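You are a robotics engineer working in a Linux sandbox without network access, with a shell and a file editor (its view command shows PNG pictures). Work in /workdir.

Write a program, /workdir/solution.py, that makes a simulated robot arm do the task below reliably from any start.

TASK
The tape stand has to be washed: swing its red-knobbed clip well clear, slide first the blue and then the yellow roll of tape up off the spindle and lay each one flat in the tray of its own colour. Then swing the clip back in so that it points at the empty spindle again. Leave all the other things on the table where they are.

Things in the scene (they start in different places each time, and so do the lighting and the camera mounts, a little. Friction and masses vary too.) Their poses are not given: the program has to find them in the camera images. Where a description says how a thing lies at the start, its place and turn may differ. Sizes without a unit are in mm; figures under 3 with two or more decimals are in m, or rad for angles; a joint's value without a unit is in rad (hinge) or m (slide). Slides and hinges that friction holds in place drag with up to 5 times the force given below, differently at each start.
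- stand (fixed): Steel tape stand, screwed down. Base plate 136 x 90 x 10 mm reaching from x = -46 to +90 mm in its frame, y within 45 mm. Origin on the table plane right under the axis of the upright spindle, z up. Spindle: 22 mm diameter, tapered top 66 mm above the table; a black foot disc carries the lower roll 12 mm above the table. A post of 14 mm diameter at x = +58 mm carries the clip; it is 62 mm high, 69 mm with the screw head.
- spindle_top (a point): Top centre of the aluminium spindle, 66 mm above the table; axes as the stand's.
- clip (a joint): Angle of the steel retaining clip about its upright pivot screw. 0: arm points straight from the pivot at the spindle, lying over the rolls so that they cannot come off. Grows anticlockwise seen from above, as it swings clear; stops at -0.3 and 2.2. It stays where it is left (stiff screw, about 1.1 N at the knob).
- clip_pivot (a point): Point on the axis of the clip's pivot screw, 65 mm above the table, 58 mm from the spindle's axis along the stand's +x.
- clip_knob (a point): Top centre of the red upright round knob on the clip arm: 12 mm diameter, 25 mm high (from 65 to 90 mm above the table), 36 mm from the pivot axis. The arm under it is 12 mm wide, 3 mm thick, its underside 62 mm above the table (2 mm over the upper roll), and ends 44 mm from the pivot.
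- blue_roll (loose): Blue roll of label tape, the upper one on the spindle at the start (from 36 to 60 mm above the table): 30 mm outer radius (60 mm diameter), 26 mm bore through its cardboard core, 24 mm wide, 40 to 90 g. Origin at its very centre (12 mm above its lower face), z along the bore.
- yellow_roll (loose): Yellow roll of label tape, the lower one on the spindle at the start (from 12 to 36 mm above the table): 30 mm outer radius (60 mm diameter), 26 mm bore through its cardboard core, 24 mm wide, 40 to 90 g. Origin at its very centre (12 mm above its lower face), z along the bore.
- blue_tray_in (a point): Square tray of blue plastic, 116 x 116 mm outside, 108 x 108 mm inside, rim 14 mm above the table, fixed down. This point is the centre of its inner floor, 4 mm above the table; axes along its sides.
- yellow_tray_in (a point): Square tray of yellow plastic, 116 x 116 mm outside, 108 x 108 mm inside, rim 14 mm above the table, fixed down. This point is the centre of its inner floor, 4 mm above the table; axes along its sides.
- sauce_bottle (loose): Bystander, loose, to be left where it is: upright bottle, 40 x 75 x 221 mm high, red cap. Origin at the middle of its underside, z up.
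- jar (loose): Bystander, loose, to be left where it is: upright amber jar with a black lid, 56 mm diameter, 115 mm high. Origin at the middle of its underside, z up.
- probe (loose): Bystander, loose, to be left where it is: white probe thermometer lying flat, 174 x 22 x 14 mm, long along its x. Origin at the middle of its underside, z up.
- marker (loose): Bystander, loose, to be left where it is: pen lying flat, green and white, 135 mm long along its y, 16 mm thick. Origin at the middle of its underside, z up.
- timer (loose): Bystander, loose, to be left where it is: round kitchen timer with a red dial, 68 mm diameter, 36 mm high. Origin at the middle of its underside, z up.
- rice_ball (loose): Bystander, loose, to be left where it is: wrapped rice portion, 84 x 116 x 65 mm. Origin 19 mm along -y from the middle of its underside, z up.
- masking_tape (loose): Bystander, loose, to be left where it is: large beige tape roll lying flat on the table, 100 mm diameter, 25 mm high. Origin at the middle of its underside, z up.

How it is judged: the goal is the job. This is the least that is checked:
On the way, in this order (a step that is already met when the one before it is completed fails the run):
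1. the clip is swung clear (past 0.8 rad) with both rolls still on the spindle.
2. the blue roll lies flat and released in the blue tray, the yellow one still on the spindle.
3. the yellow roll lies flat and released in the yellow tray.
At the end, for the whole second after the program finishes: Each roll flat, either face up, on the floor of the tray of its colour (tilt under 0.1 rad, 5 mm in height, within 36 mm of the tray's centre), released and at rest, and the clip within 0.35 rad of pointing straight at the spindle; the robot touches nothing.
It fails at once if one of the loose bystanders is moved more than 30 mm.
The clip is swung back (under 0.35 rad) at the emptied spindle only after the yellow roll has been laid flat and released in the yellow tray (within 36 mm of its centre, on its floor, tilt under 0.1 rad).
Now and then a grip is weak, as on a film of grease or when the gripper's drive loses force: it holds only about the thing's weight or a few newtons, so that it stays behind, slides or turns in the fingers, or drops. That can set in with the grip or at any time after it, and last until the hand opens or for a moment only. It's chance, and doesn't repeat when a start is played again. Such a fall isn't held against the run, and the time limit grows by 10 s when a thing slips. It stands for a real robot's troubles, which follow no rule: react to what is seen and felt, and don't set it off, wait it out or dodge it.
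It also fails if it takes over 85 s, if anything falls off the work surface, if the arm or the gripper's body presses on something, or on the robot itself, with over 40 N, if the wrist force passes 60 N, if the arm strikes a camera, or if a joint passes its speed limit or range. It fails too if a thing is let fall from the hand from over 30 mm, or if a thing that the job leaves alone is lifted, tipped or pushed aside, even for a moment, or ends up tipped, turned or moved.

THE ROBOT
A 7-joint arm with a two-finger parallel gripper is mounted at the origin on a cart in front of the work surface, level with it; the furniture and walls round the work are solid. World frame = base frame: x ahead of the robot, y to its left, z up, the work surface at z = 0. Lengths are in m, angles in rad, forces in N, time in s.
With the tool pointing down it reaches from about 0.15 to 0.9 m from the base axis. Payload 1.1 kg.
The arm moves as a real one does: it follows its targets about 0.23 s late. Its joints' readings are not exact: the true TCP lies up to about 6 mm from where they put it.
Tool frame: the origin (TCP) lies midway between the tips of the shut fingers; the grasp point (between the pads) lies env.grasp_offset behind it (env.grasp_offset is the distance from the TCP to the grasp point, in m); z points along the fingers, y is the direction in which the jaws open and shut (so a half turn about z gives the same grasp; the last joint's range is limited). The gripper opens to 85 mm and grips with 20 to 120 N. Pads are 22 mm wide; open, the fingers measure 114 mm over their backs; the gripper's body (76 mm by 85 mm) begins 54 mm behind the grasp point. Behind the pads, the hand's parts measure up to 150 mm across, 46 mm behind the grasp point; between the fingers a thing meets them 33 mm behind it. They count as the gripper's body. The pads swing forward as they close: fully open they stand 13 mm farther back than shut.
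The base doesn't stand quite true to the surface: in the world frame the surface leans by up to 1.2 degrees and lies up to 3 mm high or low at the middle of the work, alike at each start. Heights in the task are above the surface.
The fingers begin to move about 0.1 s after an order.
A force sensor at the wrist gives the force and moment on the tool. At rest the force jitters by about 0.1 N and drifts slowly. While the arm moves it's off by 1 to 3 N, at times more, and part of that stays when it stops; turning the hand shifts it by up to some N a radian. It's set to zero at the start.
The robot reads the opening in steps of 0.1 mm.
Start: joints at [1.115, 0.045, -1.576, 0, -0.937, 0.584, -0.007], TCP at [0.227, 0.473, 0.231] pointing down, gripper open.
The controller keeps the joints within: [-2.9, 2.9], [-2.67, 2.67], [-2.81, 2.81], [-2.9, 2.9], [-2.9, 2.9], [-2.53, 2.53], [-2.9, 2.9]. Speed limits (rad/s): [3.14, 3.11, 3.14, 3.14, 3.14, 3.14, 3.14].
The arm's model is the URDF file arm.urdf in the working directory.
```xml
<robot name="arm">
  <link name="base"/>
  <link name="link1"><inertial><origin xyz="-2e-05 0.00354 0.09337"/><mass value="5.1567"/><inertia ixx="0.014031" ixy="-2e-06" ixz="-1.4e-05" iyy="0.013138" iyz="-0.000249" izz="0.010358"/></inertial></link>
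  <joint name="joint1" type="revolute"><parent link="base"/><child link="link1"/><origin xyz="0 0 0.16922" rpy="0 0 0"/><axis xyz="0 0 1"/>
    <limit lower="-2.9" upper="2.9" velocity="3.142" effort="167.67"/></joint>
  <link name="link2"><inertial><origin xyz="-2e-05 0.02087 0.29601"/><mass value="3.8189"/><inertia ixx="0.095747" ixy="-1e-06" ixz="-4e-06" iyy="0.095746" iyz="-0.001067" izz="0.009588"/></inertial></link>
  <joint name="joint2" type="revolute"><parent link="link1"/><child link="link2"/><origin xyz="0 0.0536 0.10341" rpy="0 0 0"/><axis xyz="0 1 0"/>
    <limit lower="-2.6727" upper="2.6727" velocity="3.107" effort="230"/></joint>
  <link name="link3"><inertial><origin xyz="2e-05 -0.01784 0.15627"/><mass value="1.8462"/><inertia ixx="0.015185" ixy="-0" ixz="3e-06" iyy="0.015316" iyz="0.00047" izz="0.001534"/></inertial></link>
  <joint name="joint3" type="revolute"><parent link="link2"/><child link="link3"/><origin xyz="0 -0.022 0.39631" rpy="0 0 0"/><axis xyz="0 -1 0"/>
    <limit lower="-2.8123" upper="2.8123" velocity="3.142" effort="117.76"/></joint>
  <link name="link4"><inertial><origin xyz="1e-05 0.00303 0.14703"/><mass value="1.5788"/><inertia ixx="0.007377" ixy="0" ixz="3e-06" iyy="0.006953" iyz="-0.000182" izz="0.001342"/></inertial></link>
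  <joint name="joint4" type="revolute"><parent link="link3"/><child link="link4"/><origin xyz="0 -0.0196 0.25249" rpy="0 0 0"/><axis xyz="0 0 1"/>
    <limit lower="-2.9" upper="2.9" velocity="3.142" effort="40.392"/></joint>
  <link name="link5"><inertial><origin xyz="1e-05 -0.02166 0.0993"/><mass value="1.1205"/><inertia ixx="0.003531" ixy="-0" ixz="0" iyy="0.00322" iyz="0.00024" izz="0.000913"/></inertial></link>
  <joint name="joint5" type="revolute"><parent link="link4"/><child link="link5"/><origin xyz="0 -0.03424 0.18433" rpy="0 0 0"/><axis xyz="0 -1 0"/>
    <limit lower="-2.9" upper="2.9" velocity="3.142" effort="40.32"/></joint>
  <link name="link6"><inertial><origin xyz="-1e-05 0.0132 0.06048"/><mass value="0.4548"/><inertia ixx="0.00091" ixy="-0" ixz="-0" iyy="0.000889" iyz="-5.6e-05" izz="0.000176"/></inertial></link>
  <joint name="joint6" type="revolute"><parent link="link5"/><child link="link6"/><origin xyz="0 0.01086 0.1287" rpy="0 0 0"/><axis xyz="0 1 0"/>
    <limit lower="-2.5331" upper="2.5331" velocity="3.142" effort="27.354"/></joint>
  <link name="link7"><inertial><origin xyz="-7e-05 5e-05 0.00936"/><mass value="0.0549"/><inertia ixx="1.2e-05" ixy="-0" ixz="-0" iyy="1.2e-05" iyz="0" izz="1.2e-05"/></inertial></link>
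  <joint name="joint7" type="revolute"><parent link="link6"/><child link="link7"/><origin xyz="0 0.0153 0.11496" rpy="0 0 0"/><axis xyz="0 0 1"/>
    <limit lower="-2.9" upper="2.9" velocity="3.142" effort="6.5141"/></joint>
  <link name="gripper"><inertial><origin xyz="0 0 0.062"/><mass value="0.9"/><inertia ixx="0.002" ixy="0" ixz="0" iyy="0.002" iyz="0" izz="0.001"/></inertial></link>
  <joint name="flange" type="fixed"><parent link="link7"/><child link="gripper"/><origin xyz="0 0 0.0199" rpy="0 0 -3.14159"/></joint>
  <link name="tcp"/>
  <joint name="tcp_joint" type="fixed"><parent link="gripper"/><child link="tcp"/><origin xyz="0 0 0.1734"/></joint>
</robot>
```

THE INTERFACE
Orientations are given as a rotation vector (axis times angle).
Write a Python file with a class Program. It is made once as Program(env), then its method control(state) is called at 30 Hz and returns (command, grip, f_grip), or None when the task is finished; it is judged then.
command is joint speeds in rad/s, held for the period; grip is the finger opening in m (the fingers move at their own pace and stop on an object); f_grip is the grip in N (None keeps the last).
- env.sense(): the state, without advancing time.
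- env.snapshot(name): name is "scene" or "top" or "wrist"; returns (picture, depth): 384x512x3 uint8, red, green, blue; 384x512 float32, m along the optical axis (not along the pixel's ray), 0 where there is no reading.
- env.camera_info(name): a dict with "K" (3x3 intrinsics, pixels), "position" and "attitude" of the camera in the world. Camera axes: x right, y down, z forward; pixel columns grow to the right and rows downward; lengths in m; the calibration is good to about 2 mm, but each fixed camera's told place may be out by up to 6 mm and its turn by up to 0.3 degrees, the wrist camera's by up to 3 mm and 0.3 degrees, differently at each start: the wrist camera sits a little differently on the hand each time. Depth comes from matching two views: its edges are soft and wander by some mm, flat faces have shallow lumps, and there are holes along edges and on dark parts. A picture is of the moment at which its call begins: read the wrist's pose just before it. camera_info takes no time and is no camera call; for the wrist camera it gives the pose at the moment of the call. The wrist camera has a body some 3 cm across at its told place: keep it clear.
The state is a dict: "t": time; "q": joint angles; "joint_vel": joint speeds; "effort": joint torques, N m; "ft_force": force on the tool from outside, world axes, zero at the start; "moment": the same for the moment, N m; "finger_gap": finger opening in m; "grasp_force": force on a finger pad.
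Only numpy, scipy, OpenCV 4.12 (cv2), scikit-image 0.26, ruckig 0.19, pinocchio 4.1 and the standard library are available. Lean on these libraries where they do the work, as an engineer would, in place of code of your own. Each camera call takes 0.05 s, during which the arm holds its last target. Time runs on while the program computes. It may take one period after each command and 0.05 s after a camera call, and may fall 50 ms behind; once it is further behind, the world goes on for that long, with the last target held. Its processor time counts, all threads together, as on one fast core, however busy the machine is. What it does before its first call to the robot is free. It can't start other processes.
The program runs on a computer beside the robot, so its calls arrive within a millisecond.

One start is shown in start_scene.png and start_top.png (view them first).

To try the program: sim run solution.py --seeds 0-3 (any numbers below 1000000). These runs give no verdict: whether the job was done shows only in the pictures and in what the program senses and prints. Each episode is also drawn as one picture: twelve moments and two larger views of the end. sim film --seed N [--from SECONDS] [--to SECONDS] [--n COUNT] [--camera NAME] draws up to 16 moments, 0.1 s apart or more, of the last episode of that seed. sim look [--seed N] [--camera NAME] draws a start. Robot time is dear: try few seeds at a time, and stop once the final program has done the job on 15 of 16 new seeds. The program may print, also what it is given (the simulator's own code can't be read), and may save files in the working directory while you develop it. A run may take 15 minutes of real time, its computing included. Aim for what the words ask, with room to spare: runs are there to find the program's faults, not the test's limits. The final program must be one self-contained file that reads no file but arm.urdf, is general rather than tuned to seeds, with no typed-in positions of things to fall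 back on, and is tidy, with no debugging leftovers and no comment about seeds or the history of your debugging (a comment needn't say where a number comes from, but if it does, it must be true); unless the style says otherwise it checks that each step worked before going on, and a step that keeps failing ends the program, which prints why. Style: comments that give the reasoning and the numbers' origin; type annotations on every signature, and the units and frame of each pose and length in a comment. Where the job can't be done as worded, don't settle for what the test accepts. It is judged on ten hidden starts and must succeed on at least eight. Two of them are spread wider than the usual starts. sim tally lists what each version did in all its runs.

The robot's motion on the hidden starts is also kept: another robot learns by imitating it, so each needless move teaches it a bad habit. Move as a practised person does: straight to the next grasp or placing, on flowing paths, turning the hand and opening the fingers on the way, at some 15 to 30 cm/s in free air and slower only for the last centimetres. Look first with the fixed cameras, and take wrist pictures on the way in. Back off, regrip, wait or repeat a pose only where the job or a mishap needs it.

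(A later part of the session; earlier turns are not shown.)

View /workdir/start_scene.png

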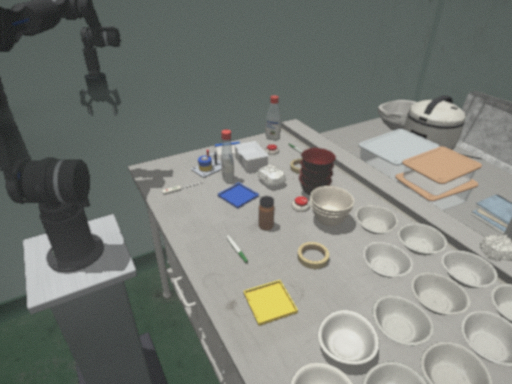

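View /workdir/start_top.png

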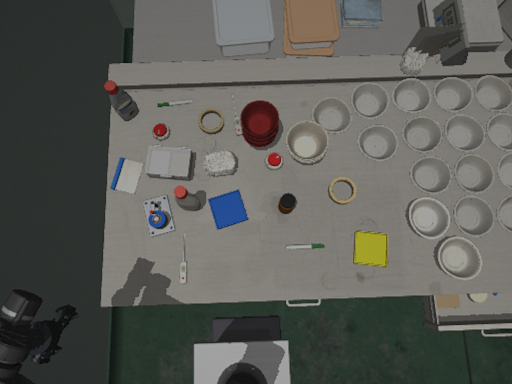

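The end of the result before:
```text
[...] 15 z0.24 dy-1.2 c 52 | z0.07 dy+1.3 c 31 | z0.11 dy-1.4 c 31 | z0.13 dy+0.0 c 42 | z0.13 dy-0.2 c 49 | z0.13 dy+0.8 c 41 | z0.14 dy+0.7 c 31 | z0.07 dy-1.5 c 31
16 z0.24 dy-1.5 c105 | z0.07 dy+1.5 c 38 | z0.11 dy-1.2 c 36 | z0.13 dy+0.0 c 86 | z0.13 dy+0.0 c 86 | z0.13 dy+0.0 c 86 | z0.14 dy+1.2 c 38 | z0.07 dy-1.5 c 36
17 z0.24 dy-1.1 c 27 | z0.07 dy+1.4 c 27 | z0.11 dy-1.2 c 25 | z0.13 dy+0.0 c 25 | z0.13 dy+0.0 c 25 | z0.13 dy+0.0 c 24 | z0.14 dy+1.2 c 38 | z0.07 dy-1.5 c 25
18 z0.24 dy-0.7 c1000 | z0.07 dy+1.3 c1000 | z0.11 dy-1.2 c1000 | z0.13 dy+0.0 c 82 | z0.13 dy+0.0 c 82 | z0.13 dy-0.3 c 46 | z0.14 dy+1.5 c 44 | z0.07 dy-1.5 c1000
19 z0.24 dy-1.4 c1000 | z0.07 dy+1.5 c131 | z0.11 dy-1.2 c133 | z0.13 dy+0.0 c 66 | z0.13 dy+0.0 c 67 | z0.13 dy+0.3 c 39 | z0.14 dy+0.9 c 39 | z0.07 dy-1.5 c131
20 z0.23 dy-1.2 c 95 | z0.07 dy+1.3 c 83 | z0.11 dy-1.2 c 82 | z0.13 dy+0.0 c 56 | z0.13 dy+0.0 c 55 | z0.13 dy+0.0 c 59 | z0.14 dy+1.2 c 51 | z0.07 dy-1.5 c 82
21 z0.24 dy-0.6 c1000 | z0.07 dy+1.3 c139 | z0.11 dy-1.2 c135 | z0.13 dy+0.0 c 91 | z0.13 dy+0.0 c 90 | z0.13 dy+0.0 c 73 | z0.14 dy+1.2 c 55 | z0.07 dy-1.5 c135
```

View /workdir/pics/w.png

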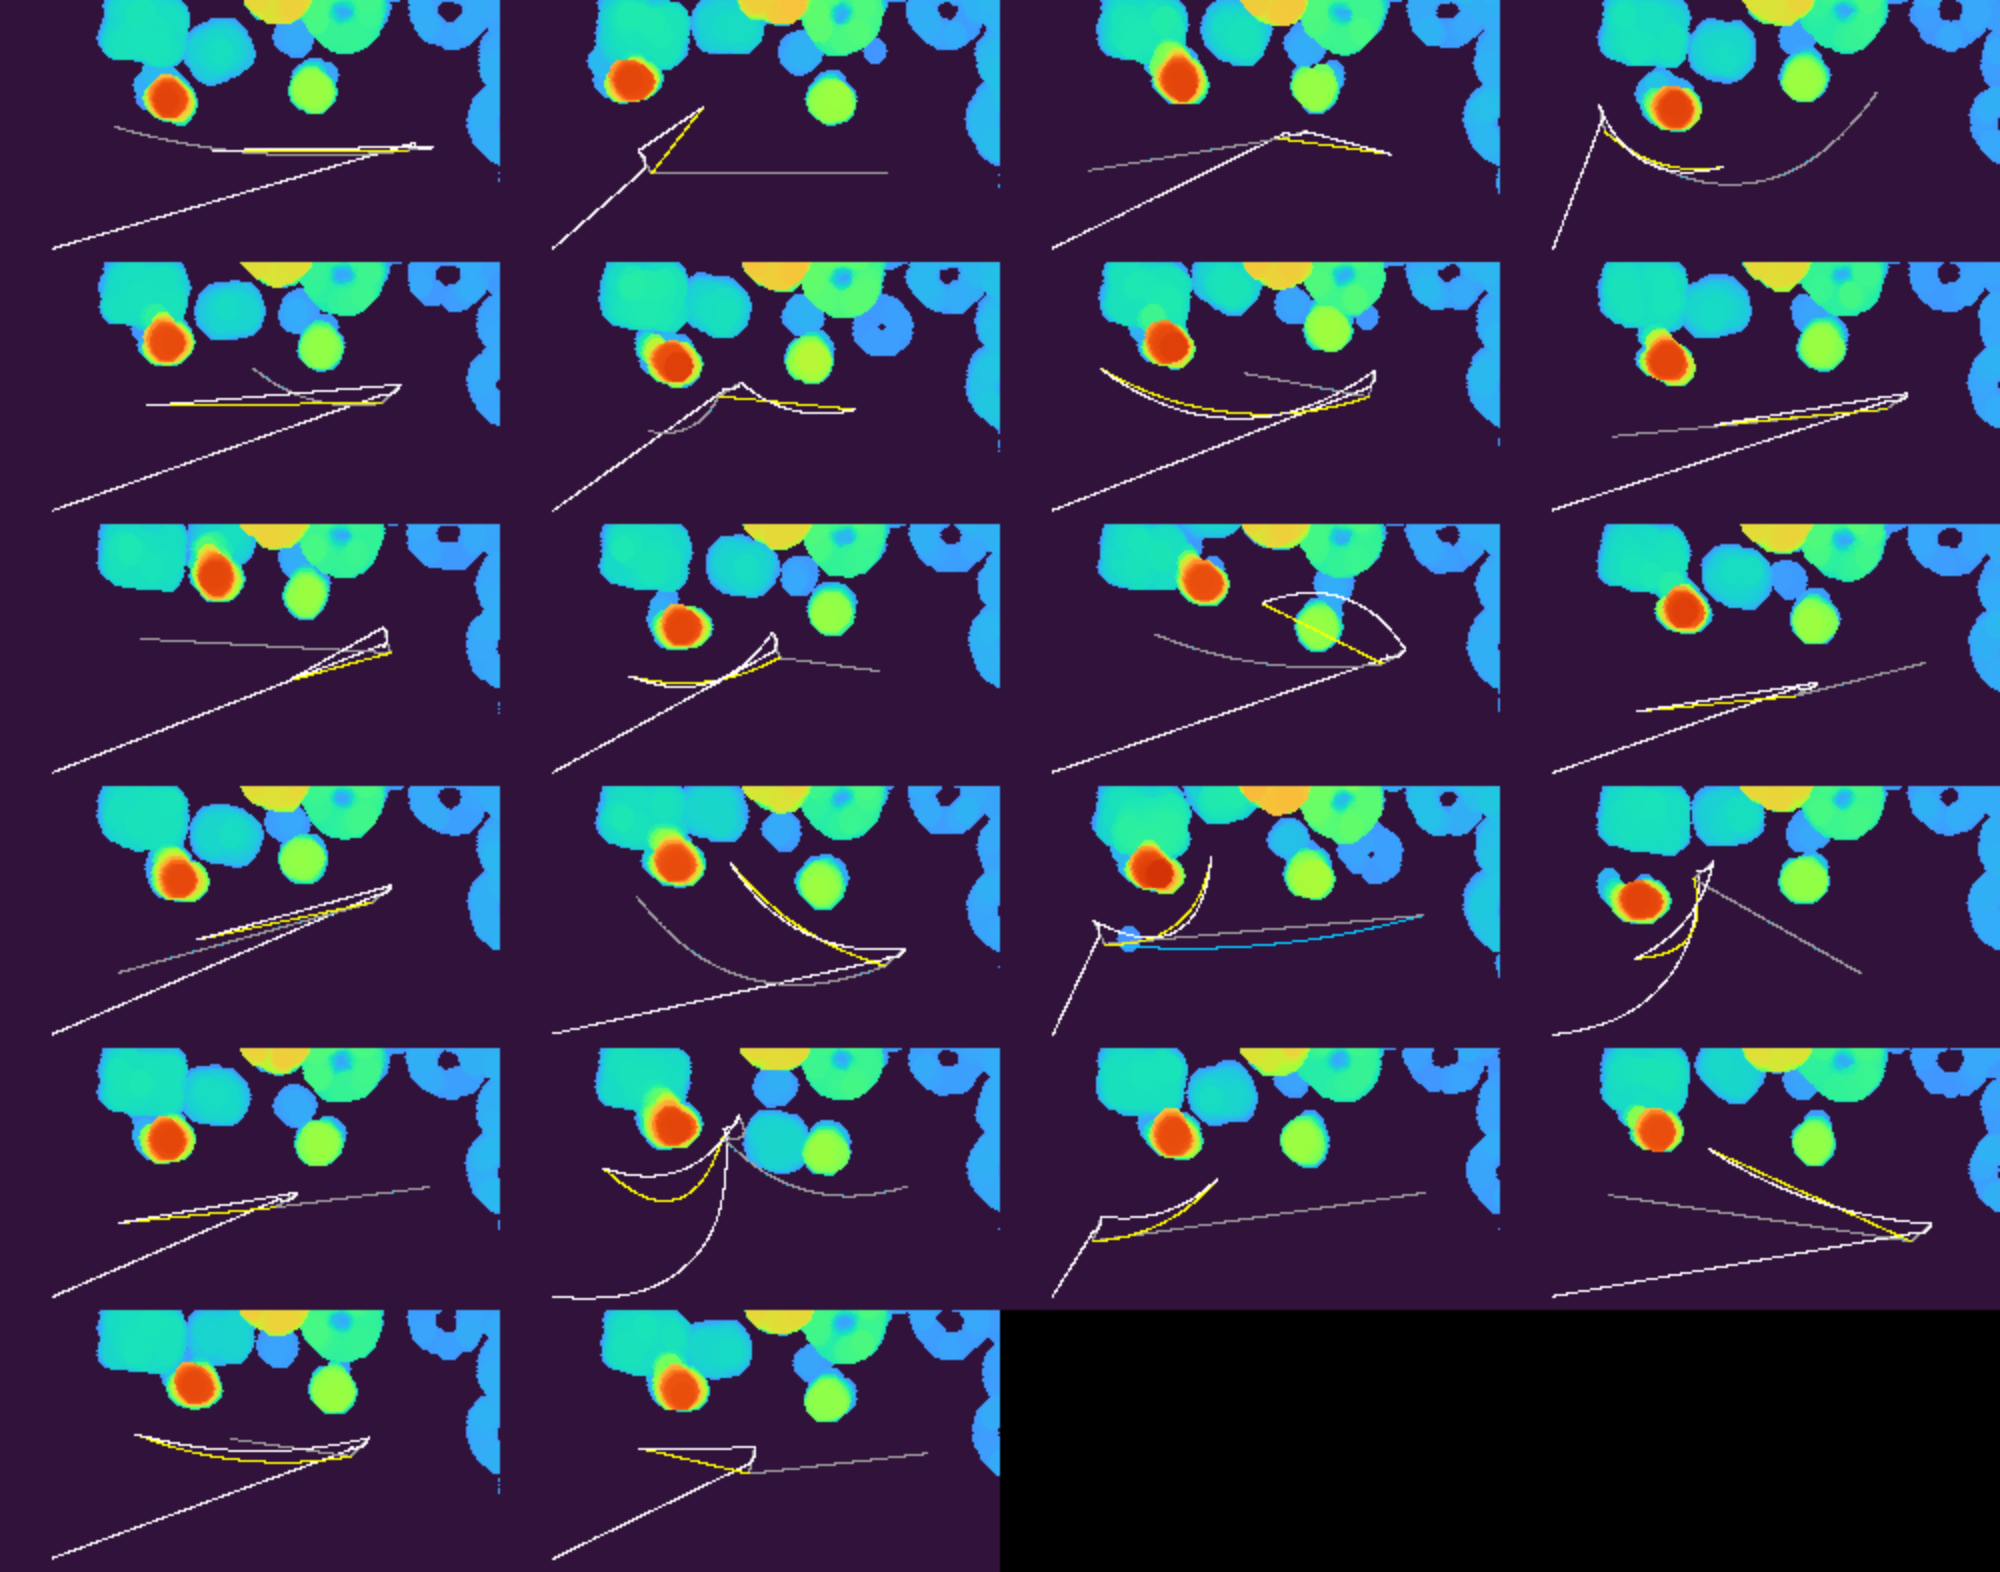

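```bash
cd /workdir; python - <<'E'
s=open('solution.py').read()
def rep(a,b):
    global s
    assert s.count(a)==1,(a,s.count(a))
    s=s.replace(a,b)
rep("""    MARGINS = ((0.012, 10.0), (0.035, 1.0))      # sideways margin (m) and the weight of intruding on it
""","""    # Sideways margins (m) and the weight of intruding on each. The middle one covers the sum of the
    # cameras' and the arm's errors; the widest is only a preference.
    MARGINS = ((0.010, 10.0), (0.020, 1.0), (0.035, 0.3))
    DEEPEST = 0.03                       # m; a deeper intrusion is no worse, so climbing buys nothing
""")
rep("""        plate_centre = stand.origin + PLATE_CENTRE_X * heading(stand.yaw)
        for view in views:
            # Across a jump in depth the readings hang in mid air.
""","""        self.anchor, self.shift = stand.origin.copy(), np.zeros(3)
        for view in views:
            # Across a jump in depth the readings hang in mid air. From above they do no harm; from
            # the side they do, and that view is also too coarse for anything but tall things.
""")
rep("""            solid = view.in_reach() & (view.z > self.LOWEST) & ((spread < 0.04) | looks_down)
            solid &= ~(view.near(plate_centre, 0.075) & (view.z < KNOB_TOP + 0.015))
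""","""            solid = view.in_reach() & np.where(looks_down, view.z > self.LOWEST, (view.z > 0.08) & (spread < 0.04))
            solid &= ~((view.near(stand.origin, 0.055) | view.near(stand.pivot, 0.045)) & (view.z < KNOB_TOP + 0.015))
""")
rep("""    def cells(self""","""    def align(self, stand: Stand) -> None:
        \"\"\"Move the maps by the top camera's error, as the stand seen from the wrist reveals it.\"\"\"
        self.shift = stand.origin - self.anchor

    def cells(self""")
rep("""        cells, z = self.cells(points[..., :2]), points[..., 2]
""","""        cells, z = self.cells((points - self.shift)[..., :2]), points[..., 2]
""")
rep("""            depth += weight * np.where(needed > 0, needed - z, 0).max(-1, initial=0)
""","""            depth += weight * np.where(needed > 0, needed - z, 0).max(-1).clip(0, self.DEEPEST)
        if loaded:                       # better round things than over them, and low, should the roll drop
            over_things = self.maps[0][cells[..., -1, 1], cells[..., -1, 0]] > 0
            depth += 0.03 * over_things + 0.2 * np.maximum(poses[..., 2] - 0.14, 0)
""")
rep("""        self.stand = stand or self.stand
""","""        self.stand = stand or self.stand
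        self.clutter.align(self.stand)
""")
rep("Costs are in rad of turning: 10 mm inside the wide margin counts as much as 1 rad.","Costs are in rad of turning: 10 mm of weighted intrusion counts as much as 1 rad.")
rep("""speed: float = CRUISE, slide: float = 0.0) -> None:
        \"\"\"`speed` is the top speed (m/s). `slide` > 0 means that a roll is carried: that many m
        at the start are taken gently, and so is the landing.
        \"\"\"
""","""speed: float = CRUISE, slide: float = 0.0, soft: bool = False) -> None:
        \"\"\"`speed` is the top speed (m/s); the first `slide` m are slow, and a `soft` landing is slower.\"\"\"
""")
rep("if slide else 0.025","if soft else 0.025")
rep("slide=(leave[2] - start[2]) * loaded)","slide=(leave[2] - start[2]) * loaded, soft=loaded)")
open('solution.py','w').write(s)
E
OPENBLAS_NUM_THREADS=1 python dev/t4.py; cat solution.py | sed -n '395,900p'
```

View /workdir/pics/w.png

```text
0 z0.24 dy-2.1 c137 | z0.07 dy+1.6 c 96 | z0.11 dy-1.2 c 95 | z0.13 dy+0.0 c 37 | z0.16 dy+0.0 c 36 | z0.13 dy+0.0 c 59 | z0.14 dy+1.2 c 59 | z0.07 dy-1.5 c 95
1 z0.24 dy-0.1 c1000 | z0.07 dy+1.6 c 91 | z0.11 dy-1.2 c 98 | z0.13 dy+0.0 c 87 | z0.13 dy+0.0 c 87 | z0.13 dy+0.0 c 74 | z0.14 dy+1.2 c 59 | z0.07 dy-1.5 c 91
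2 z0.24 dy-1.8 c 82 | z0.07 dy+1.4 c 35 | z0.11 dy-1.2 c 30 | z0.13 dy+0.0 c 68 | z0.13 dy+0.0 c 59 | z0.13 dy+0.0 c 53 | z0.14 dy+1.2 c 31 | z0.07 dy-1.5 c 30
3 z0.24 dy+0.0 c 89 | z0.07 dy+1.1 c 89 | z0.11 dy-1.2 c 74 | z0.13 dy+0.0 c 50 | z0.13 dy+0.0 c 50 | z0.13 dy+0.0 c 46 | z0.14 dy+1.2 c 56 | z0.07 dy-1.5 c 80
4 z0.24 dy-1.3 c106 | z0.07 dy+1.5 c103 | z0.11 dy-1.2 c123 | z0.13 dy+0.0 c 44 | z0.13 dy+0.0 c 45 | z0.13 dy+0.0 c 51 | z0.14 dy+1.2 c 41 | z0.07 dy-1.5 c106
5 z0.25 dy-1.3 c 41 | z0.07 dy+1.3 c 40 | z0.11 dy-1.2 c 43 | z0.13 dy+0.0 c 43 | z0.13 dy+0.0 c 43 | z0.13 dy+0.0 c 43 | z0.14 dy+1.2 c 63 | z0.07 dy-1.5 c 34
6 z0.24 dy-0.8 c111 | z0.07 dy+1.5 c 67 | z0.11 dy-1.2 c 66 | z0.13 dy+0.0 c 73 | z0.13 dy+0.0 c 74 | z0.13 dy+0.0 c 33 | z0.14 dy+1.2 c 42 | z0.07 dy-1.5 c 66
7 z0.24 dy-1.5 c121 | z0.07 dy+1.5 c121 | z0.11 dy-1.2 c156 | z0.13 dy+0.0 c 69 | z0.13 dy+0.0 c 69 | z0.13 dy+0.0 c 99 | z0.14 dy+1.2 c 96 | z0.07 dy-1.5 c125
8 z0.24 dy-3.1 c123 | z0.07 dy+1.2 c118 | z0.11 dy+1.2 c117 | z0.13 dy+0.0 c 63 | z0.13 dy+0.0 c 63 | z0.13 dy+0.0 c121 | z0.14 dy-1.2 c 96 | z0.07 dy-1.5 c117
9 z0.24 dy-0.4 c 83 | z0.07 dy+1.6 c 75 | z0.11 dy-1.2 c 71 | z0.13 dy+0.0 c 51 | z0.13 dy+0.0 c 52 | z0.13 dy+0.0 c 46 | z0.14 dy+1.2 c 57 | z0.07 dy-1.5 c 75
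10 z0.23 dy-1.3 c 83 | z0.07 dy+1.2 c101 | z0.11 dy-1.2 c 89 | z0.13 dy+0.0 c 57 | z0.13 dy+0.0 c 57 | z0.13 dy+0.0 c 41 | z0.14 dy+1.2 c 32 | z0.07 dy-1.5 c 97
11 z0.24 dy-1.7 c106 | z0.07 dy+1.6 c 65 | z0.11 dy-1.2 c 64 | z0.13 dy+0.0 c 89 | z0.13 dy+0.0 c 84 | z0.13 dy+0.0 c 84 | z0.14 dy+1.2 c 66 | z0.07 dy-1.5 c 64
12 z0.24 dy-1.2 c112 | z0.07 dy+1.3 c112 | z0.11 dy-1.2 c110 | z0.13 dy+0.0 c 78 | z0.13 dy+0.0 c 79 | z0.13 dy-0.3 c 58 | z0.14 dy+1.5 c 57 | z0.07 dy-1.5 c105
13 z0.24 dy-1.1 c181 | z0.07 dy+1.2 c1000 | z0.11 dy-1.2 c1000 | z0.13 dy+0.0 c 33 | z0.14 dy+0.0 c 34 | z0.13 dy-0.5 c 31 | z0.14 dy+1.7 c 31 | z0.07 dy-1.5 c1000
14 z0.25 dy-0.0 c122 | z0.07 dy+1.4 c112 | z0.11 dy-1.2 c122 | z0.13 dy+0.0 c 74 | z0.13 dy+0.0 c 47 | z0.13 dy+0.0 c 50 | z0.16 dy+1.2 c 49 | z0.07 dy-1.5 c112
15 z0.24 dy-1.2 c 52 | z0.07 dy+1.3 c 31 | z0.11 dy-1.4 c 31 | z0.13 dy+0.0 c 42 | z0.13 dy+0.0 c 41 | z0.13 dy+0.8 c 41 | z0.14 dy+0.6 c 35 | z0.07 dy-1.5 c 31
16 z0.24 dy-1.5 c105 | z0.07 dy+1.5 c 38 | z0.11 dy-1.2 c 36 | z0.13 dy+0.0 c 86 | z0.13 dy+0.0 c 86 | z0.13 dy+0.0 c 86 | z0.14 dy+1.2 c 38 | z0.07 dy-1.5 c 36
17 z0.24 dy-1.1 c 27 | z0.07 dy+1.4 c 27 | z0.11 dy-1.2 c 25 | z0.13 dy+0.0 c 25 | z0.13 dy+0.0 c 25 | z0.13 dy+0.0 c 24 | z0.14 dy+1.2 c 32 | z0.07 dy-1.5 c 25
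18 z0.24 dy-0.7 c1000 | z0.07 dy+1.3 c1000 | z0.11 dy-1.2 c1000 | z0.13 dy+0.0 c 82 | z0.13 dy+0.0 c 82 | z0.13 dy-0.3 c 46 | z0.14 dy+1.5 c 44 | z0.07 dy-1.5 c1000
19 z0.24 dy-1.4 c1000 | z0.07 dy+1.5 c131 | z0.11 dy-1.2 c133 | z0.13 dy+0.0 c 66 | z0.13 dy+0.0 c 67 | z0.13 dy+0.3 c 39 | z0.14 dy+0.9 c 39 | z0.07 dy-1.5 c131
20 z0.23 dy-1.2 c 95 | z0.07 dy+1.3 c 83 | z0.11 dy-1.2 c 82 | z0.13 dy+0.0 c 56 | z0.13 dy+0.0 c 55 | z0.13 dy+0.0 c 59 | z0.14 dy+1.2 c 51 | z0.07 dy-1.5 c 82
21 z0.24 dy-0.6 c1000 | z0.07 dy+1.3 c139 | z0.11 dy-1.2 c135 | z0.13 dy+0.0 c 91 | z0.13 dy+0.0 c 90 | z0.13 dy+0.0 c 73 | z0.14 dy+1.2 c 55 | z0.07 dy-1.5 c135
            break
    return best


def find_roll(view: View, colour: str, hint: Array, radius: float) -> Roll | None:
    """The roll of a colour nearest to `hint`, within a level `radius` of it (m, table frame)."""
    surface = view.surface_height(hint) or 0.0
    # Above the rim's height, nothing of the roll's colour can be its tray.
    mask = view.coloured(colour) & (view.z > surface + TRAY_RIM + 0.004)
    mask &= view.near(hint, radius + ROLL_RADIUS) & view.in_reach()
    patches = [blob for blob in blobs(mask, 25) if view.area(blob) > 4e-4]       # a sixth of a face
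    middles = sorted((np.median(view.points[blob], 0) for blob in patches),
                     key=lambda middle: np.linalg.norm(middle - hint))
    points = view.points[mask]
    for middle in middles[:3]:
        roll = fit_roll(points[np.linalg.norm(points - middle, axis=1) < 0.055], view.eye)
        # A piece of some other thing, such as the masking tape, fits only a roll that is partly air.
        if roll is not None and view.sees_through(roll.midline()).sum() <= 2:
            return roll
    return None


# ---------------------------------------------------------------------------------------- planning

class Clutter:
    """Height maps of what the hand must pass, grown so that one lookup tests one part of the hand."""

    CELL, PART_RADIUS = 0.005, 0.02      # m
    LOWEST = 0.032                       # m; anything lower is lost in noise and passes under OVER_TABLE
    HEADROOM = 0.025                     # m kept above clutter, whose tops the soft depth rounds off
    # Sideways margins (m) and the weight of intruding on each. The middle one covers the sum of the
    # cameras' and the arm's errors; the widest is only a preference.
    MARGINS = ((0.010, 10.0), (0.020, 1.0), (0.035, 0.3))
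    DEEPEST = 0.03                       # m; a deeper intrusion is no worse, so climbing buys nothing
    # Undersides of upright 20 mm discs that cover the hand (m, tool frame), after its stated sizes.
    PARTS = np.array(
        [(0, y, -0.005) for y in (-0.038, 0, 0.038)]                                     # fingers
        + [(0, y, -0.045) for y in (-0.057, 0.057)]                                      # knuckles
        + [(0.025 * np.cos(a), 0.025 * np.sin(a), -0.07) for a in np.arange(6) * np.pi / 3]    # body
        + [(x, 0.003, -0.122) for x in (0.05, 0.078)]                                    # camera
        + [(0.035 * np.cos(a), 0.035 * np.sin(a), z)
           for a in np.arange(6) * np.pi / 3 for z in (-0.17, -0.26)])                   # wrist
    ROLL_PARTS = np.array([(x, 0, TIP_PAST_CENTRE) for x in (-0.012, 0.012)])

    def __init__(self, views: list[View], stand: Stand, hand: Array) -> None:
        """`hand` is the TCP (m, table frame) at the time of the views; the robot is left out."""
        heights = np.zeros(self.cells(WORK_HIGH)[::-1] + 1, np.float32)
        self.anchor, self.shift = stand.origin.copy(), np.zeros(3)
        for view in views:
            # Across a jump in depth the readings hang in mid air. From above they do no harm; from
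            # the side they do, and that view is also too coarse for anything but tall things.
            spread = cv2.morphologyEx(view.depth, cv2.MORPH_GRADIENT, np.ones((3, 3), np.uint8))
            looks_down = view.rays[..., 2] < -0.8
            solid = view.in_reach() & np.where(looks_down, view.z > self.LOWEST, (view.z > 0.08) & (spread < 0.04))
            solid &= ~((view.near(stand.origin, 0.055) | view.near(stand.pivot, 0.045)) & (view.z < KNOB_TOP + 0.015))
            robot = view.near(hand, 0.13) & (view.z > hand[2] - 0.03) | view.valid & (view.z > 0.4)
            solid &= cv2.dilate(robot.astype(np.uint8), np.ones((11, 11), np.uint8)) == 0
            points = view.points[solid]
            column, row = self.cells(points[:, :2]).T
            np.maximum.at(heights, (row, column), points[:, 2] + self.HEADROOM)
        self.maps = []
        for margin, _ in self.MARGINS:
            size = 2 * round((self.PART_RADIUS + margin) / self.CELL) + 1
            self.maps.append(cv2.dilate(heights, cv2.getStructuringElement(cv2.MORPH_ELLIPSE, (size, size))))

    def align(self, stand: Stand) -> None:
        """Move the maps by the top camera's error, as the stand seen from the wrist reveals it."""
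        self.shift = stand.origin - self.anchor

    def cells(self, xy: Array) -> Array:
        """[column, row] of the map cells under points (m, table frame)."""
        return np.rint((np.clip(xy, WORK_LOW, WORK_HIGH) - WORK_LOW) / self.CELL).astype(int)

    def intrusion(self, poses: Array, stand: Stand | None = None, loaded: bool = False) -> Array:
        """For each pose, how deep (m, weighted) the hand is within the margins; 0 when it is clear."""
        parts = np.r_[self.PARTS, self.ROLL_PARTS] if loaded else self.PARTS
        points = poses[..., None, :3] + parts @ np.swapaxes(tool_axes(poses), -1, -2)
        cells, z = self.cells((points - self.shift)[..., :2]), points[..., 2]
        depth = np.zeros(poses.shape[:-1])
        for heights, (_, weight) in zip(self.maps, self.MARGINS):
            needed = heights[cells[..., 1], cells[..., 0]]
            depth += weight * np.where(needed > 0, needed - z, 0).max(-1).clip(0, self.DEEPEST)
        if loaded:                       # better round things than over them, and low, should the roll drop
            over_things = self.maps[0][cells[..., -1, 1], cells[..., -1, 0]] > 0
            depth += 0.03 * over_things + 0.2 * np.maximum(poses[..., 2] - 0.14, 0)
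        if stand is not None:
            # The stand is measured closely, so 5 mm of margin will do.
            for foot, radius, top in ((stand.origin, ROLL_RADIUS, SPINDLE_TOP), (stand.pivot, 0.009, PIVOT_TOP),
                                      (stand.knob(stand.clip), KNOB_RADIUS, KNOB_TOP)):
                dx, dy = points[..., 0] - foot[0], points[..., 1] - foot[1]
                over = dx * dx + dy * dy < (radius + self.PART_RADIUS + 0.005) ** 2
                depth += self.MARGINS[0][1] * np.where(over, foot[2] + top + 0.005 - z, 0).max(-1, initial=0)
        return depth


def arch(start: Pose, end: Pose, leave_up: bool, cost: Callable[[Array], Array]) -> Array:
    """Poses along the shortest clear curve from `start` that comes down upright on `end`.

    The candidates are cubic splines that differ in height and in how far they bow to one side;
    `cost` gives each pose's intrusion (m).
    """
    chord = (end - start)[:2]
    span = np.linalg.norm(chord)
    sideways = np.r_[-chord[1], chord[0], 0.0] / max(span, 1e-6)
    bend = min(0.05, 0.3 * span)         # m of upright tangent, which sets the bends' radius
    candidates = []
    for level in (0.0, 0.13, 0.16, 0.2, 0.24, 0.29):         # m; the last clears the tall bottle
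        first = np.r_[start[:2], max(start[2] + bend * leave_up, level)]
        last = np.r_[end[:2], max(end[2] + bend, level)]
        for bow in (0.0, 0.04, -0.04, 0.08, -0.08, 0.13, -0.13, 0.19, -0.19):
            middle = [first + share * (last - first) + bow * sideways for share in (0.25, 0.75)]
            candidates.append([start[:3], first, *middle, last, end[:3]])
    spline = BSpline([0, 0, 0, 0, 1 / 3, 2 / 3, 1, 1, 1, 1], np.eye(6), 3)

    def sample(controls: Array, count: int) -> tuple[Array, Array]:
        """Poses along the curves, turning evenly with the way made, and their step lengths (m)."""
        points = spline(np.linspace(0, 1, count)) @ controls
        steps = np.linalg.norm(np.diff(points, axis=-2, prepend=points[..., :1, :]), axis=-1)
        share = ease(steps.cumsum(-1) / np.maximum(steps.sum(-1, keepdims=True), 1e-6))
        return np.concatenate([points, start[3:] + share[..., None] * (end - start)[3:]], -1), steps

    poses, steps = sample(np.array(candidates), 32)
    too_close = np.maximum(0.28 - np.hypot(poses[..., 0], poses[..., 1]), 0)     # m; the arm folds tightly there
    total = (steps * (1 + 100 * (cost(poses) + too_close))).sum(-1)
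    return sample(np.array(candidates[total.argmin()]), 200)[0]


class Course:
    """Poses to run through without a stop. Lengths along it are in m, turning counted by METRIC."""

    def __init__(self, poses: Array, speed: float = CRUISE, slide: float = 0.0, soft: bool = False) -> None:
        """`speed` is the top speed (m/s); the first `slide` m are slow, and a `soft` landing is slower."""
        way = np.r_[0, np.linalg.norm(np.diff(poses, axis=0) * METRIC, axis=1).cumsum()]
        self.length = max(way[-1], 1e-4)
        self.marks = np.linspace(0, self.length, max(4, int(self.length / 0.002)))
        self.poses = np.stack([np.interp(self.marks, way, column) for column in poses.T], 1)
        spacing = self.marks[1]
        curvature = np.linalg.norm(np.gradient(np.gradient(self.poses * METRIC, axis=0), axis=0), axis=1) / spacing ** 2
        limit = np.minimum(speed, np.sqrt(BRAKE / (curvature + 1e-9)).clip(0.08))
        left = self.length - self.marks
        landing = np.maximum(0.02 + 1.8 * left, 4.0 * left - 0.05) if soft else 0.025 + 3.0 * left     # m/s
        limit = np.minimum(minimum_filter1d(limit, 7), landing)
        limit[self.marks < slide] = limit[self.marks < slide].clip(max=0.13)
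        for i in range(len(limit) - 2, -1, -1):
            limit[i] = min(limit[i], np.sqrt(limit[i + 1] ** 2 + 2 * ACCEL * spacing))
        self.limit, self.done, self.speed = limit, 0.0, 0.0
        self.halt = self.length          # the hand comes to rest here

    @property
    def at_rest(self) -> bool:
        return self.done >= self.halt

    def advance(self) -> Pose:
        """The pose one period further on."""
        left = max(self.halt - self.done, 0.0)
        self.speed = min(self.speed + ACCEL * DT, np.interp(self.done, self.marks, self.limit),
                         np.sqrt(2 * BRAKE * left))
        self.done = min(self.done + self.speed * DT, max(self.halt, self.done))
        return np.array([np.interp(self.done, self.marks, column) for column in self.poses.T])

    def brake(self) -> None:
        """Come to rest as soon as is smooth."""
        self.halt = min(self.halt, self.done + self.speed ** 2 / (2 * BRAKE))

    def bend_to(self, end: Pose, by: float) -> None:
        """Shift the rest of the course smoothly to a new end; complete at length `by` if there is room."""
        by = min(max(by, self.done + 0.045), self.length)
        self.poses += ease((self.marks - self.done) / max(by - self.done, 1e-6))[:, None] * (end - self.poses[-1])


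class Arm:
    """Turns a course into joint speeds."""

    LIMITS = np.array([2.9, 2.67, 2.81, 2.9, 2.9, 2.53, 2.9]) - 0.04     # rad, just inside the controller's

    def __init__(self, q: Array) -> None:
        self.model = pin.buildModelFromUrdf(str(find_urdf()))
        self.data, self.tcp = self.model.createData(), self.model.getFrameId("tcp")
        self.table = pin.SE3.Identity()      # the table frame in the base frame
        self.posture, self.q = q.copy(), q.copy()    # rad: the joints at the start, and their target
        self.course: Course | None = None
        self.target = self.pose_at(q, q[0] - q[6])

    def hand(self, q: Array) -> pin.SE3:
        """The tool frame in the table frame at joint angles q (rad)."""
        pin.framesForwardKinematics(self.model, self.data, q)
        return self.table.actInv(self.data.oMf[self.tcp])

    def pose_at(self, q: Array, yaw_near: float) -> Pose:
< truncated lines 212-224 >
...e next period."""
        if self.course is None:
            return np.zeros(7)
        self.target = self.course.advance()
        goal = self.table * pin.SE3(tool_axes(self.target), self.target[:3])
        q = self.q.copy()
        # The spare freedom keeps the forearm's roll and the wrist's bend as they are at the start.
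        drift = np.array([0, 0, 0, 1, 0, 1, 0]) * (self.posture - q) * min(0.15, self.course.speed)
        for _ in range(3):
            jacobian = pin.computeFrameJacobian(self.model, self.data, q, self.tcp, pin.LOCAL_WORLD_ALIGNED)
            now = pin.updateFramePlacement(self.model, self.data, self.tcp)
            error = np.r_[goal.translation - now.translation, pin.log3(goal.rotation @ now.rotation.T)]
            step = jacobian.T @ np.linalg.solve(jacobian @ jacobian.T + 1e-4 * np.eye(6), error - jacobian @ drift)
            q, drift = np.clip(q + step + drift, -self.LIMITS, self.LIMITS), np.zeros(7)
        speeds = (q - self.q) / DT
        speeds /= max(1.0, np.abs(speeds).max() / JOINT_SPEED)
        self.q += speeds * DT
        return speeds


def find_urdf() -> Path:
    """The arm's model: in the working directory, or else beside this file."""
    local = Path("arm.urdf")
    return local if local.exists() else Path(__file__).with_name("arm.urdf")


def wrist_angle(poses: Array) -> Array:
    """The last joint's angle (rad) at upright poses: the base's turn less the hand's yaw."""
    return np.arctan2(poses[..., 1], poses[..., 0]) - poses[..., 3]


# ----------------------------------------------------------------------------------------- the job

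class Program:
    def __init__(self, env: Any) -> None:
        cv2.setNumThreads(1)
        self.env = env
        self.state = env.sense()
        self.arm = Arm(np.array(self.state["q"]))
        self.grip = GAP_OPEN                 # m, ordered finger opening
        self.camera_shift = np.zeros(3)      # m, tool frame: correction to the wrist camera's place
        self.leave_height = 0.0              # m: the TCP rises straight to this before it moves sideways
        self.stand: Stand
        self.trays: dict[str, Tray] = {}
        self.clutter: Clutter
        self.job = self.run()

    def control(self, state: dict[str, Any]) -> tuple[Array, float, float] | None:
        self.state = state
        try:
            next(self.job)
        except StopIteration:
            return None
        except Failure as failure:
            print(f"Stopped at {state['t']:.1f} s: {failure}")
            return None
        return self.arm.command(), self.grip, GRIP_FORCE

    def run(self) -> Step:
        self.survey()
        yield from self.swing_clip(CLIP_OPEN)
        for colour in ("blue", "yellow"):
            yield from self.move_roll(colour)
        yield from self.swing_clip(CLIP_SHUT)
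        yield from self.rise_to(self.leave_height + 0.025)
        print(f"Done at {self.state['t']:.1f} s: both rolls in their trays, clip at {self.stand.clip:.2f} rad.")

    # Sensing.

    @property
    def gap(self) -> float:
        """Measured finger opening (m)."""
        return self.state["finger_gap"]

    def empty(self) -> bool:
        """Whether the fingers, ordered to grip a roll, have closed on nothing."""
        return self.gap < GAP_GRIP + 0.002

    def pose(self) -> Pose:
        """The hand's measured pose."""
        return self.arm.pose_at(self.state["q"], self.arm.target[3])

    def look(self, name: str = "wrist") -> View:
        """Take a picture; `self.state` is then of the moment it shows."""
        self.state = self.env.sense()
        info = self.env.camera_info(name)
        picture, depth = self.env.snapshot(name)
        camera = self.arm.table.actInv(
            pin.SE3(Rotation.from_rotvec(info["attitude"]).as_matrix(), np.array(info["position"], float)))
        if name == "wrist":
            camera.translation += self.arm.hand(self.state["q"]).rotation @ self.camera_shift
        return View(picture, depth, np.array(info["K"]), camera)

    def survey(self) -> None:
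        """Find the surface, the stand, the trays and the clutter before the arm moves."""
        self.arm.table = fit_table(self.look("top"))
        self.arm.target = self.pose()
        self.camera_shift = camera_offset(self.look(), self.arm.hand(self.state["q"]))
        for _ in range(TRIES):
            top, scene = self.look("top"), self.look("scene")
            found = {f"{c} tray": find_tray(top, c) or find_tray(scene, c) for c in ROLL_SEAT}
            found["stand"] = find_stand(top) or find_stand(scene)
            missing = [name for name, thing in found.items() if thing is None]
            if not missing:
                self.stand, self.trays = found["stand"], {c: found[f"{c} tray"] for c in ROLL_SEAT}
                self.clutter = Clutter([top, scene], self.stand, self.arm.target[:3])
                return
        raise Failure(f"the fixed cameras do not show the {' or the '.join(missing)}")

    # Moving.

    def wait(self, seconds: float, until: Callable[[], bool] = lambda: False) -> Step:
        """Let the arm and fingers go on for `seconds`, or until the condition holds."""
        end = self.state["t"] + seconds
        while self.state["t"] < end and not until():
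            yield

    def arrive(self, within: float, alarm: Callable[[], bool] = lambda: False) -> Step:
        """Run the course until the lagging hand is `within` (m) of its end; False on an alarm."""
        course = self.arm.course
        while not course.at_rest:
            if alarm():
                return False
            yield
        yield from self.wait(0.6, lambda: alarm() or np.linalg.norm((self.pose() - self.arm.target) * METRIC) < within)
        return not alarm()

    def come_to_rest(self) -> Step:
        """Brake along the present course."""
        self.arm.course.brake()
        yield from self.arrive(0.004)

    def rise_to(self, height: float) -> Step:
        """Move the TCP straight up to a height (m)."""
        top = self.arm.target.copy()
        top[2] = max(top[2], height)
        self.arm.course = Course(np.array([self.arm.target, top]))
        yield from self.arrive(0.005)

    def force_watch(self, limit: float) -> Callable[[], bool]:
        """An alarm for the wrist force changing by `limit` (N) from what it is now."""
        tare = np.array(self.state["ft_force"])
        return lambda: np.linalg.norm(self.state["ft_force"] - tare) > limit

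    def easiest(self, options: Array, extra: Array | float = 0.0, stand: Stand | None = None) -> int:
        """Index of the pose sequence (option, step, pose) with most room and least turning.

        Costs are in rad of turning: 10 mm of weighted intrusion counts as much as 1 rad.
        """
        wrist = np.abs(wrist_angle(options)).max(1)
        turning = np.abs(options[:, 0, 3] - self.arm.target[3]) + 0.3 * wrist
        room = 100 * self.clutter.intrusion(options, stand).max(1)
        return int(np.argmin(turning + room + extra + 1e4 * (wrist > WRIST_RANGE)))

    def set_course(self, goal: Pose, enter_height: float, loaded: bool) -> float:
        """Plan: straight up, an arch, and straight down from `enter_height` (m) to the goal.

        Returns the length along the course (m) at which the way down begins.
        """
        start = self.arm.target
        leave, enter = start.copy(), goal.copy()
        leave[2], enter[2] = max(start[2], self.leave_height), max(goal[2], enter_height)
        if np.linalg.norm(((goal - start) * METRIC)[[0, 1, 3, 4]]) < 0.008:      # already above the goal
            enter[2] = np.clip(enter[2], goal[2], max(start[2], goal[2]))
            poses = np.array([start, enter, goal])
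        else:
            curve = arch(leave, enter, leave[2] > start[2], lambda p: self.clutter.intrusion(p, self.stand, loaded))
            poses = np.vstack([start, curve, goal])
        self.arm.course = Course(poses, slide=(leave[2] - start[2]) * loaded, soft=loaded)
        self.leave_height = 0.0
        return self.arm.course.length - (enter[2] - goal[2])

    def approach(self, goal: Pose, enter_height: float, correct: Callable[[View], Pose | None],
                 opening: float | None = None) -> Step:
        """Travel to the top of the way down to `goal`, which `correct` renews from a wrist picture.

        The fingers take the `opening` (m) on the way; without one, they carry a roll. Returns True
        with the hand still moving, or False if the target is not seen or the roll is lost.
        """
        loaded, clear = opening is None, self.leave_height

        def lost() -> bool:
            return loaded and self.empty()

        entry = self.set_course(goal, enter_height, loaded)
        course = self.arm.course
        course.halt = entry              # no going down unseen
        if not loaded:                   # fingers may open at once, but close only when they are clear
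            yield from self.wait(2, lambda: opening >= self.grip or self.pose()[2] > clear - 0.005)
            self.grip = opening

        def in_view() -> bool:
            """Whether the goal is near and not behind the fingers, or it is the last chance to look."""
            x, y, _ = self.arm.hand(self.state["q"]).actInv(goal[:3])
            left = entry - course.done
            return left < 0.025 or (left < 0.08 and -0.04 < x < 0.09 and abs(y) < 0.11)

        yield from self.wait(20, lambda: lost() or in_view())
        for _ in range(2 * TRIES):
            if lost():
                return False
            seen = correct(self.look())
            if seen is not None:
                break
            yield from self.wait(0.25, lost)
        else:
            return False
        if np.linalg.norm((seen - goal) * METRIC) < 0.015 + 0.5 * (entry - course.done):
            course.bend_to(seen, entry)
            course.halt = course.length
        else:
            yield from self.come_to_rest()
            entry = self.set_course(seen, enter_height + max(0.0, seen[2] - goal[2]), loaded)
        yield from self.wait(20, lambda: lost() or self.arm.course.done >= entry)
        return not lost()

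    def descend(self, within: float) -> Step:
        """Finish an approach with the empty hand; if it meets something, stop and return False."""
        if (yield from self.arrive(within, self.force_watch(BUMP_FORCE))):
            return True
        self.arm.hold(self.state["q"])
        yield
        return False

    # The clip.

    def knob_pose(self, clip: float, turn: float) -> Pose:
        """The hand round the knob at a clip angle, jaws along its arc; `turn` is a multiple of pi."""
        return np.r_[self.stand.knob(clip) + KNOB_TCP_HEIGHT * UP, self.stand.yaw + clip + turn, 0.0]

    def see_stand(self, view: View) -> bool:
        """Renew the stand and the clip's angle from a wrist view, if it shows them."""
        stand = refine_stand(view, self.stand)
        self.stand = stand or self.stand
        self.clutter.align(self.stand)
        return stand is not None

    def swing_clip(self, angle: float) -> Step:
        """Take the knob loosely between the pads and lead it round to `angle` (rad)."""
        for _ in range(TRIES):
            turns = np.pi * np.arange(-3, 4)
            sweeps = [[self.knob_pose(a, t) for a in np.linspace(self.stand.clip, angle, 6)] for t in turns]
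            turn = turns[self.easiest(np.array(sweeps))]

            def correct(view: View, turn: float = turn) -> Pose | None:
                return self.knob_pose(self.stand.clip, turn) if self.see_stand(view) else None

            if not (yield from self.approach(self.knob_pose(self.stand.clip, turn),
                                             self.stand.origin[2] + OVER_STAND, correct, GAP_AROUND_KNOB)):
                why = "the wrist camera does not show the stand"
                continue
            clear = self.stand.origin[2] + OVER_STAND
            if not (yield from self.descend(0.006)):
                why = "the fingers meet something on the way down to the knob"
                yield from self.rise_to(clear + 0.03)
                continue
            self.grip = GAP_ON_KNOB
            yield from self.wait(0.5, lambda: self.gap < GAP_ON_KNOB + 0.012)     # shut before the arm responds
            arc = np.linspace(self.stand.clip, angle + CLIP_LEAD * np.sign(angle - self.stand.clip), 80)
            self.arm.course = Course(np.array([self.knob_pose(a, turn) for a in arc]), speed=0.24)
            # The screw drags with up to 5.5 N; far more means that the clip is jammed.
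            if not (yield from self.arrive(0.008, self.force_watch(2 * BUMP_FORCE))):
                self.arm.hold(self.state["q"])
            self.grip, self.leave_height = GAP_AROUND_KNOB, clear
            yield from self.wait(0.4, lambda: self.gap > GAP_ON_KNOB + 0.002)
            clip = find_clip(self.look(), self.stand)
            self.stand.clip = angle if clip is None else clip
            if clip is not None and abs(clip - angle) < CLIP_TOLERANCE:
                return
            why = "the knob is not seen after the swing" if clip is None else f"it stays at {clip:.2f} rad"
            yield from self.rise_to(clear + 0.03)
        raise Failure(f"the clip could not be swung to {angle} rad: {why}")

    # The rolls.

    def move_roll(self, colour: str) -> Step:
        """Bring a roll from the spindle to its tray, taking it up again wherever a slip leaves it."""
        roll = Roll(self.stand.origin + ROLL_SEAT[colour] * UP, UP)
        for _ in range(TRIES + 1):
            held = yield from self.pick(colour, roll)
            if held is None:
                why = "it could not be gripped"
            elif (yield from self.lay(colour, held)):
                why = "it did not come to lie flat in its tray"
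                laid = find_roll(self.look(), colour, self.trays[colour].origin, 0.06)
                if laid is not None and self.trays[colour].holds(laid):
                    return
            else:
                why = "it slipped from the fingers"
            roll = yield from self.search(colour)
            if self.trays[colour].holds(roll):
                return
            print(f"{self.state['t']:.1f} s: the {colour} roll is still to do: {why}.")
        raise Failure(f"the {colour} roll is not in its tray after {TRIES + 1} attempts: {why}")

    def search(self, colour: str) -> Step:
        """After a mishap, open the hand and return the roll once it lies still."""
        self.grip = GAP_OPEN
        yield from self.come_to_rest()
        yield from self.wait(0.7, lambda: self.gap > GAP_OPEN - 0.005)
        if abs(self.arm.target[4]) > 0.2:        # a leaning hand sees the surface at too flat an angle
            self.set_course(self.arm.target * [1, 1, 1, 1, 0] + [0, 0, 0.07, 0, 0], 0.0, False)
            yield from self.arrive(0.01)
        last, misses = None, 0
        for _ in range(25):
```

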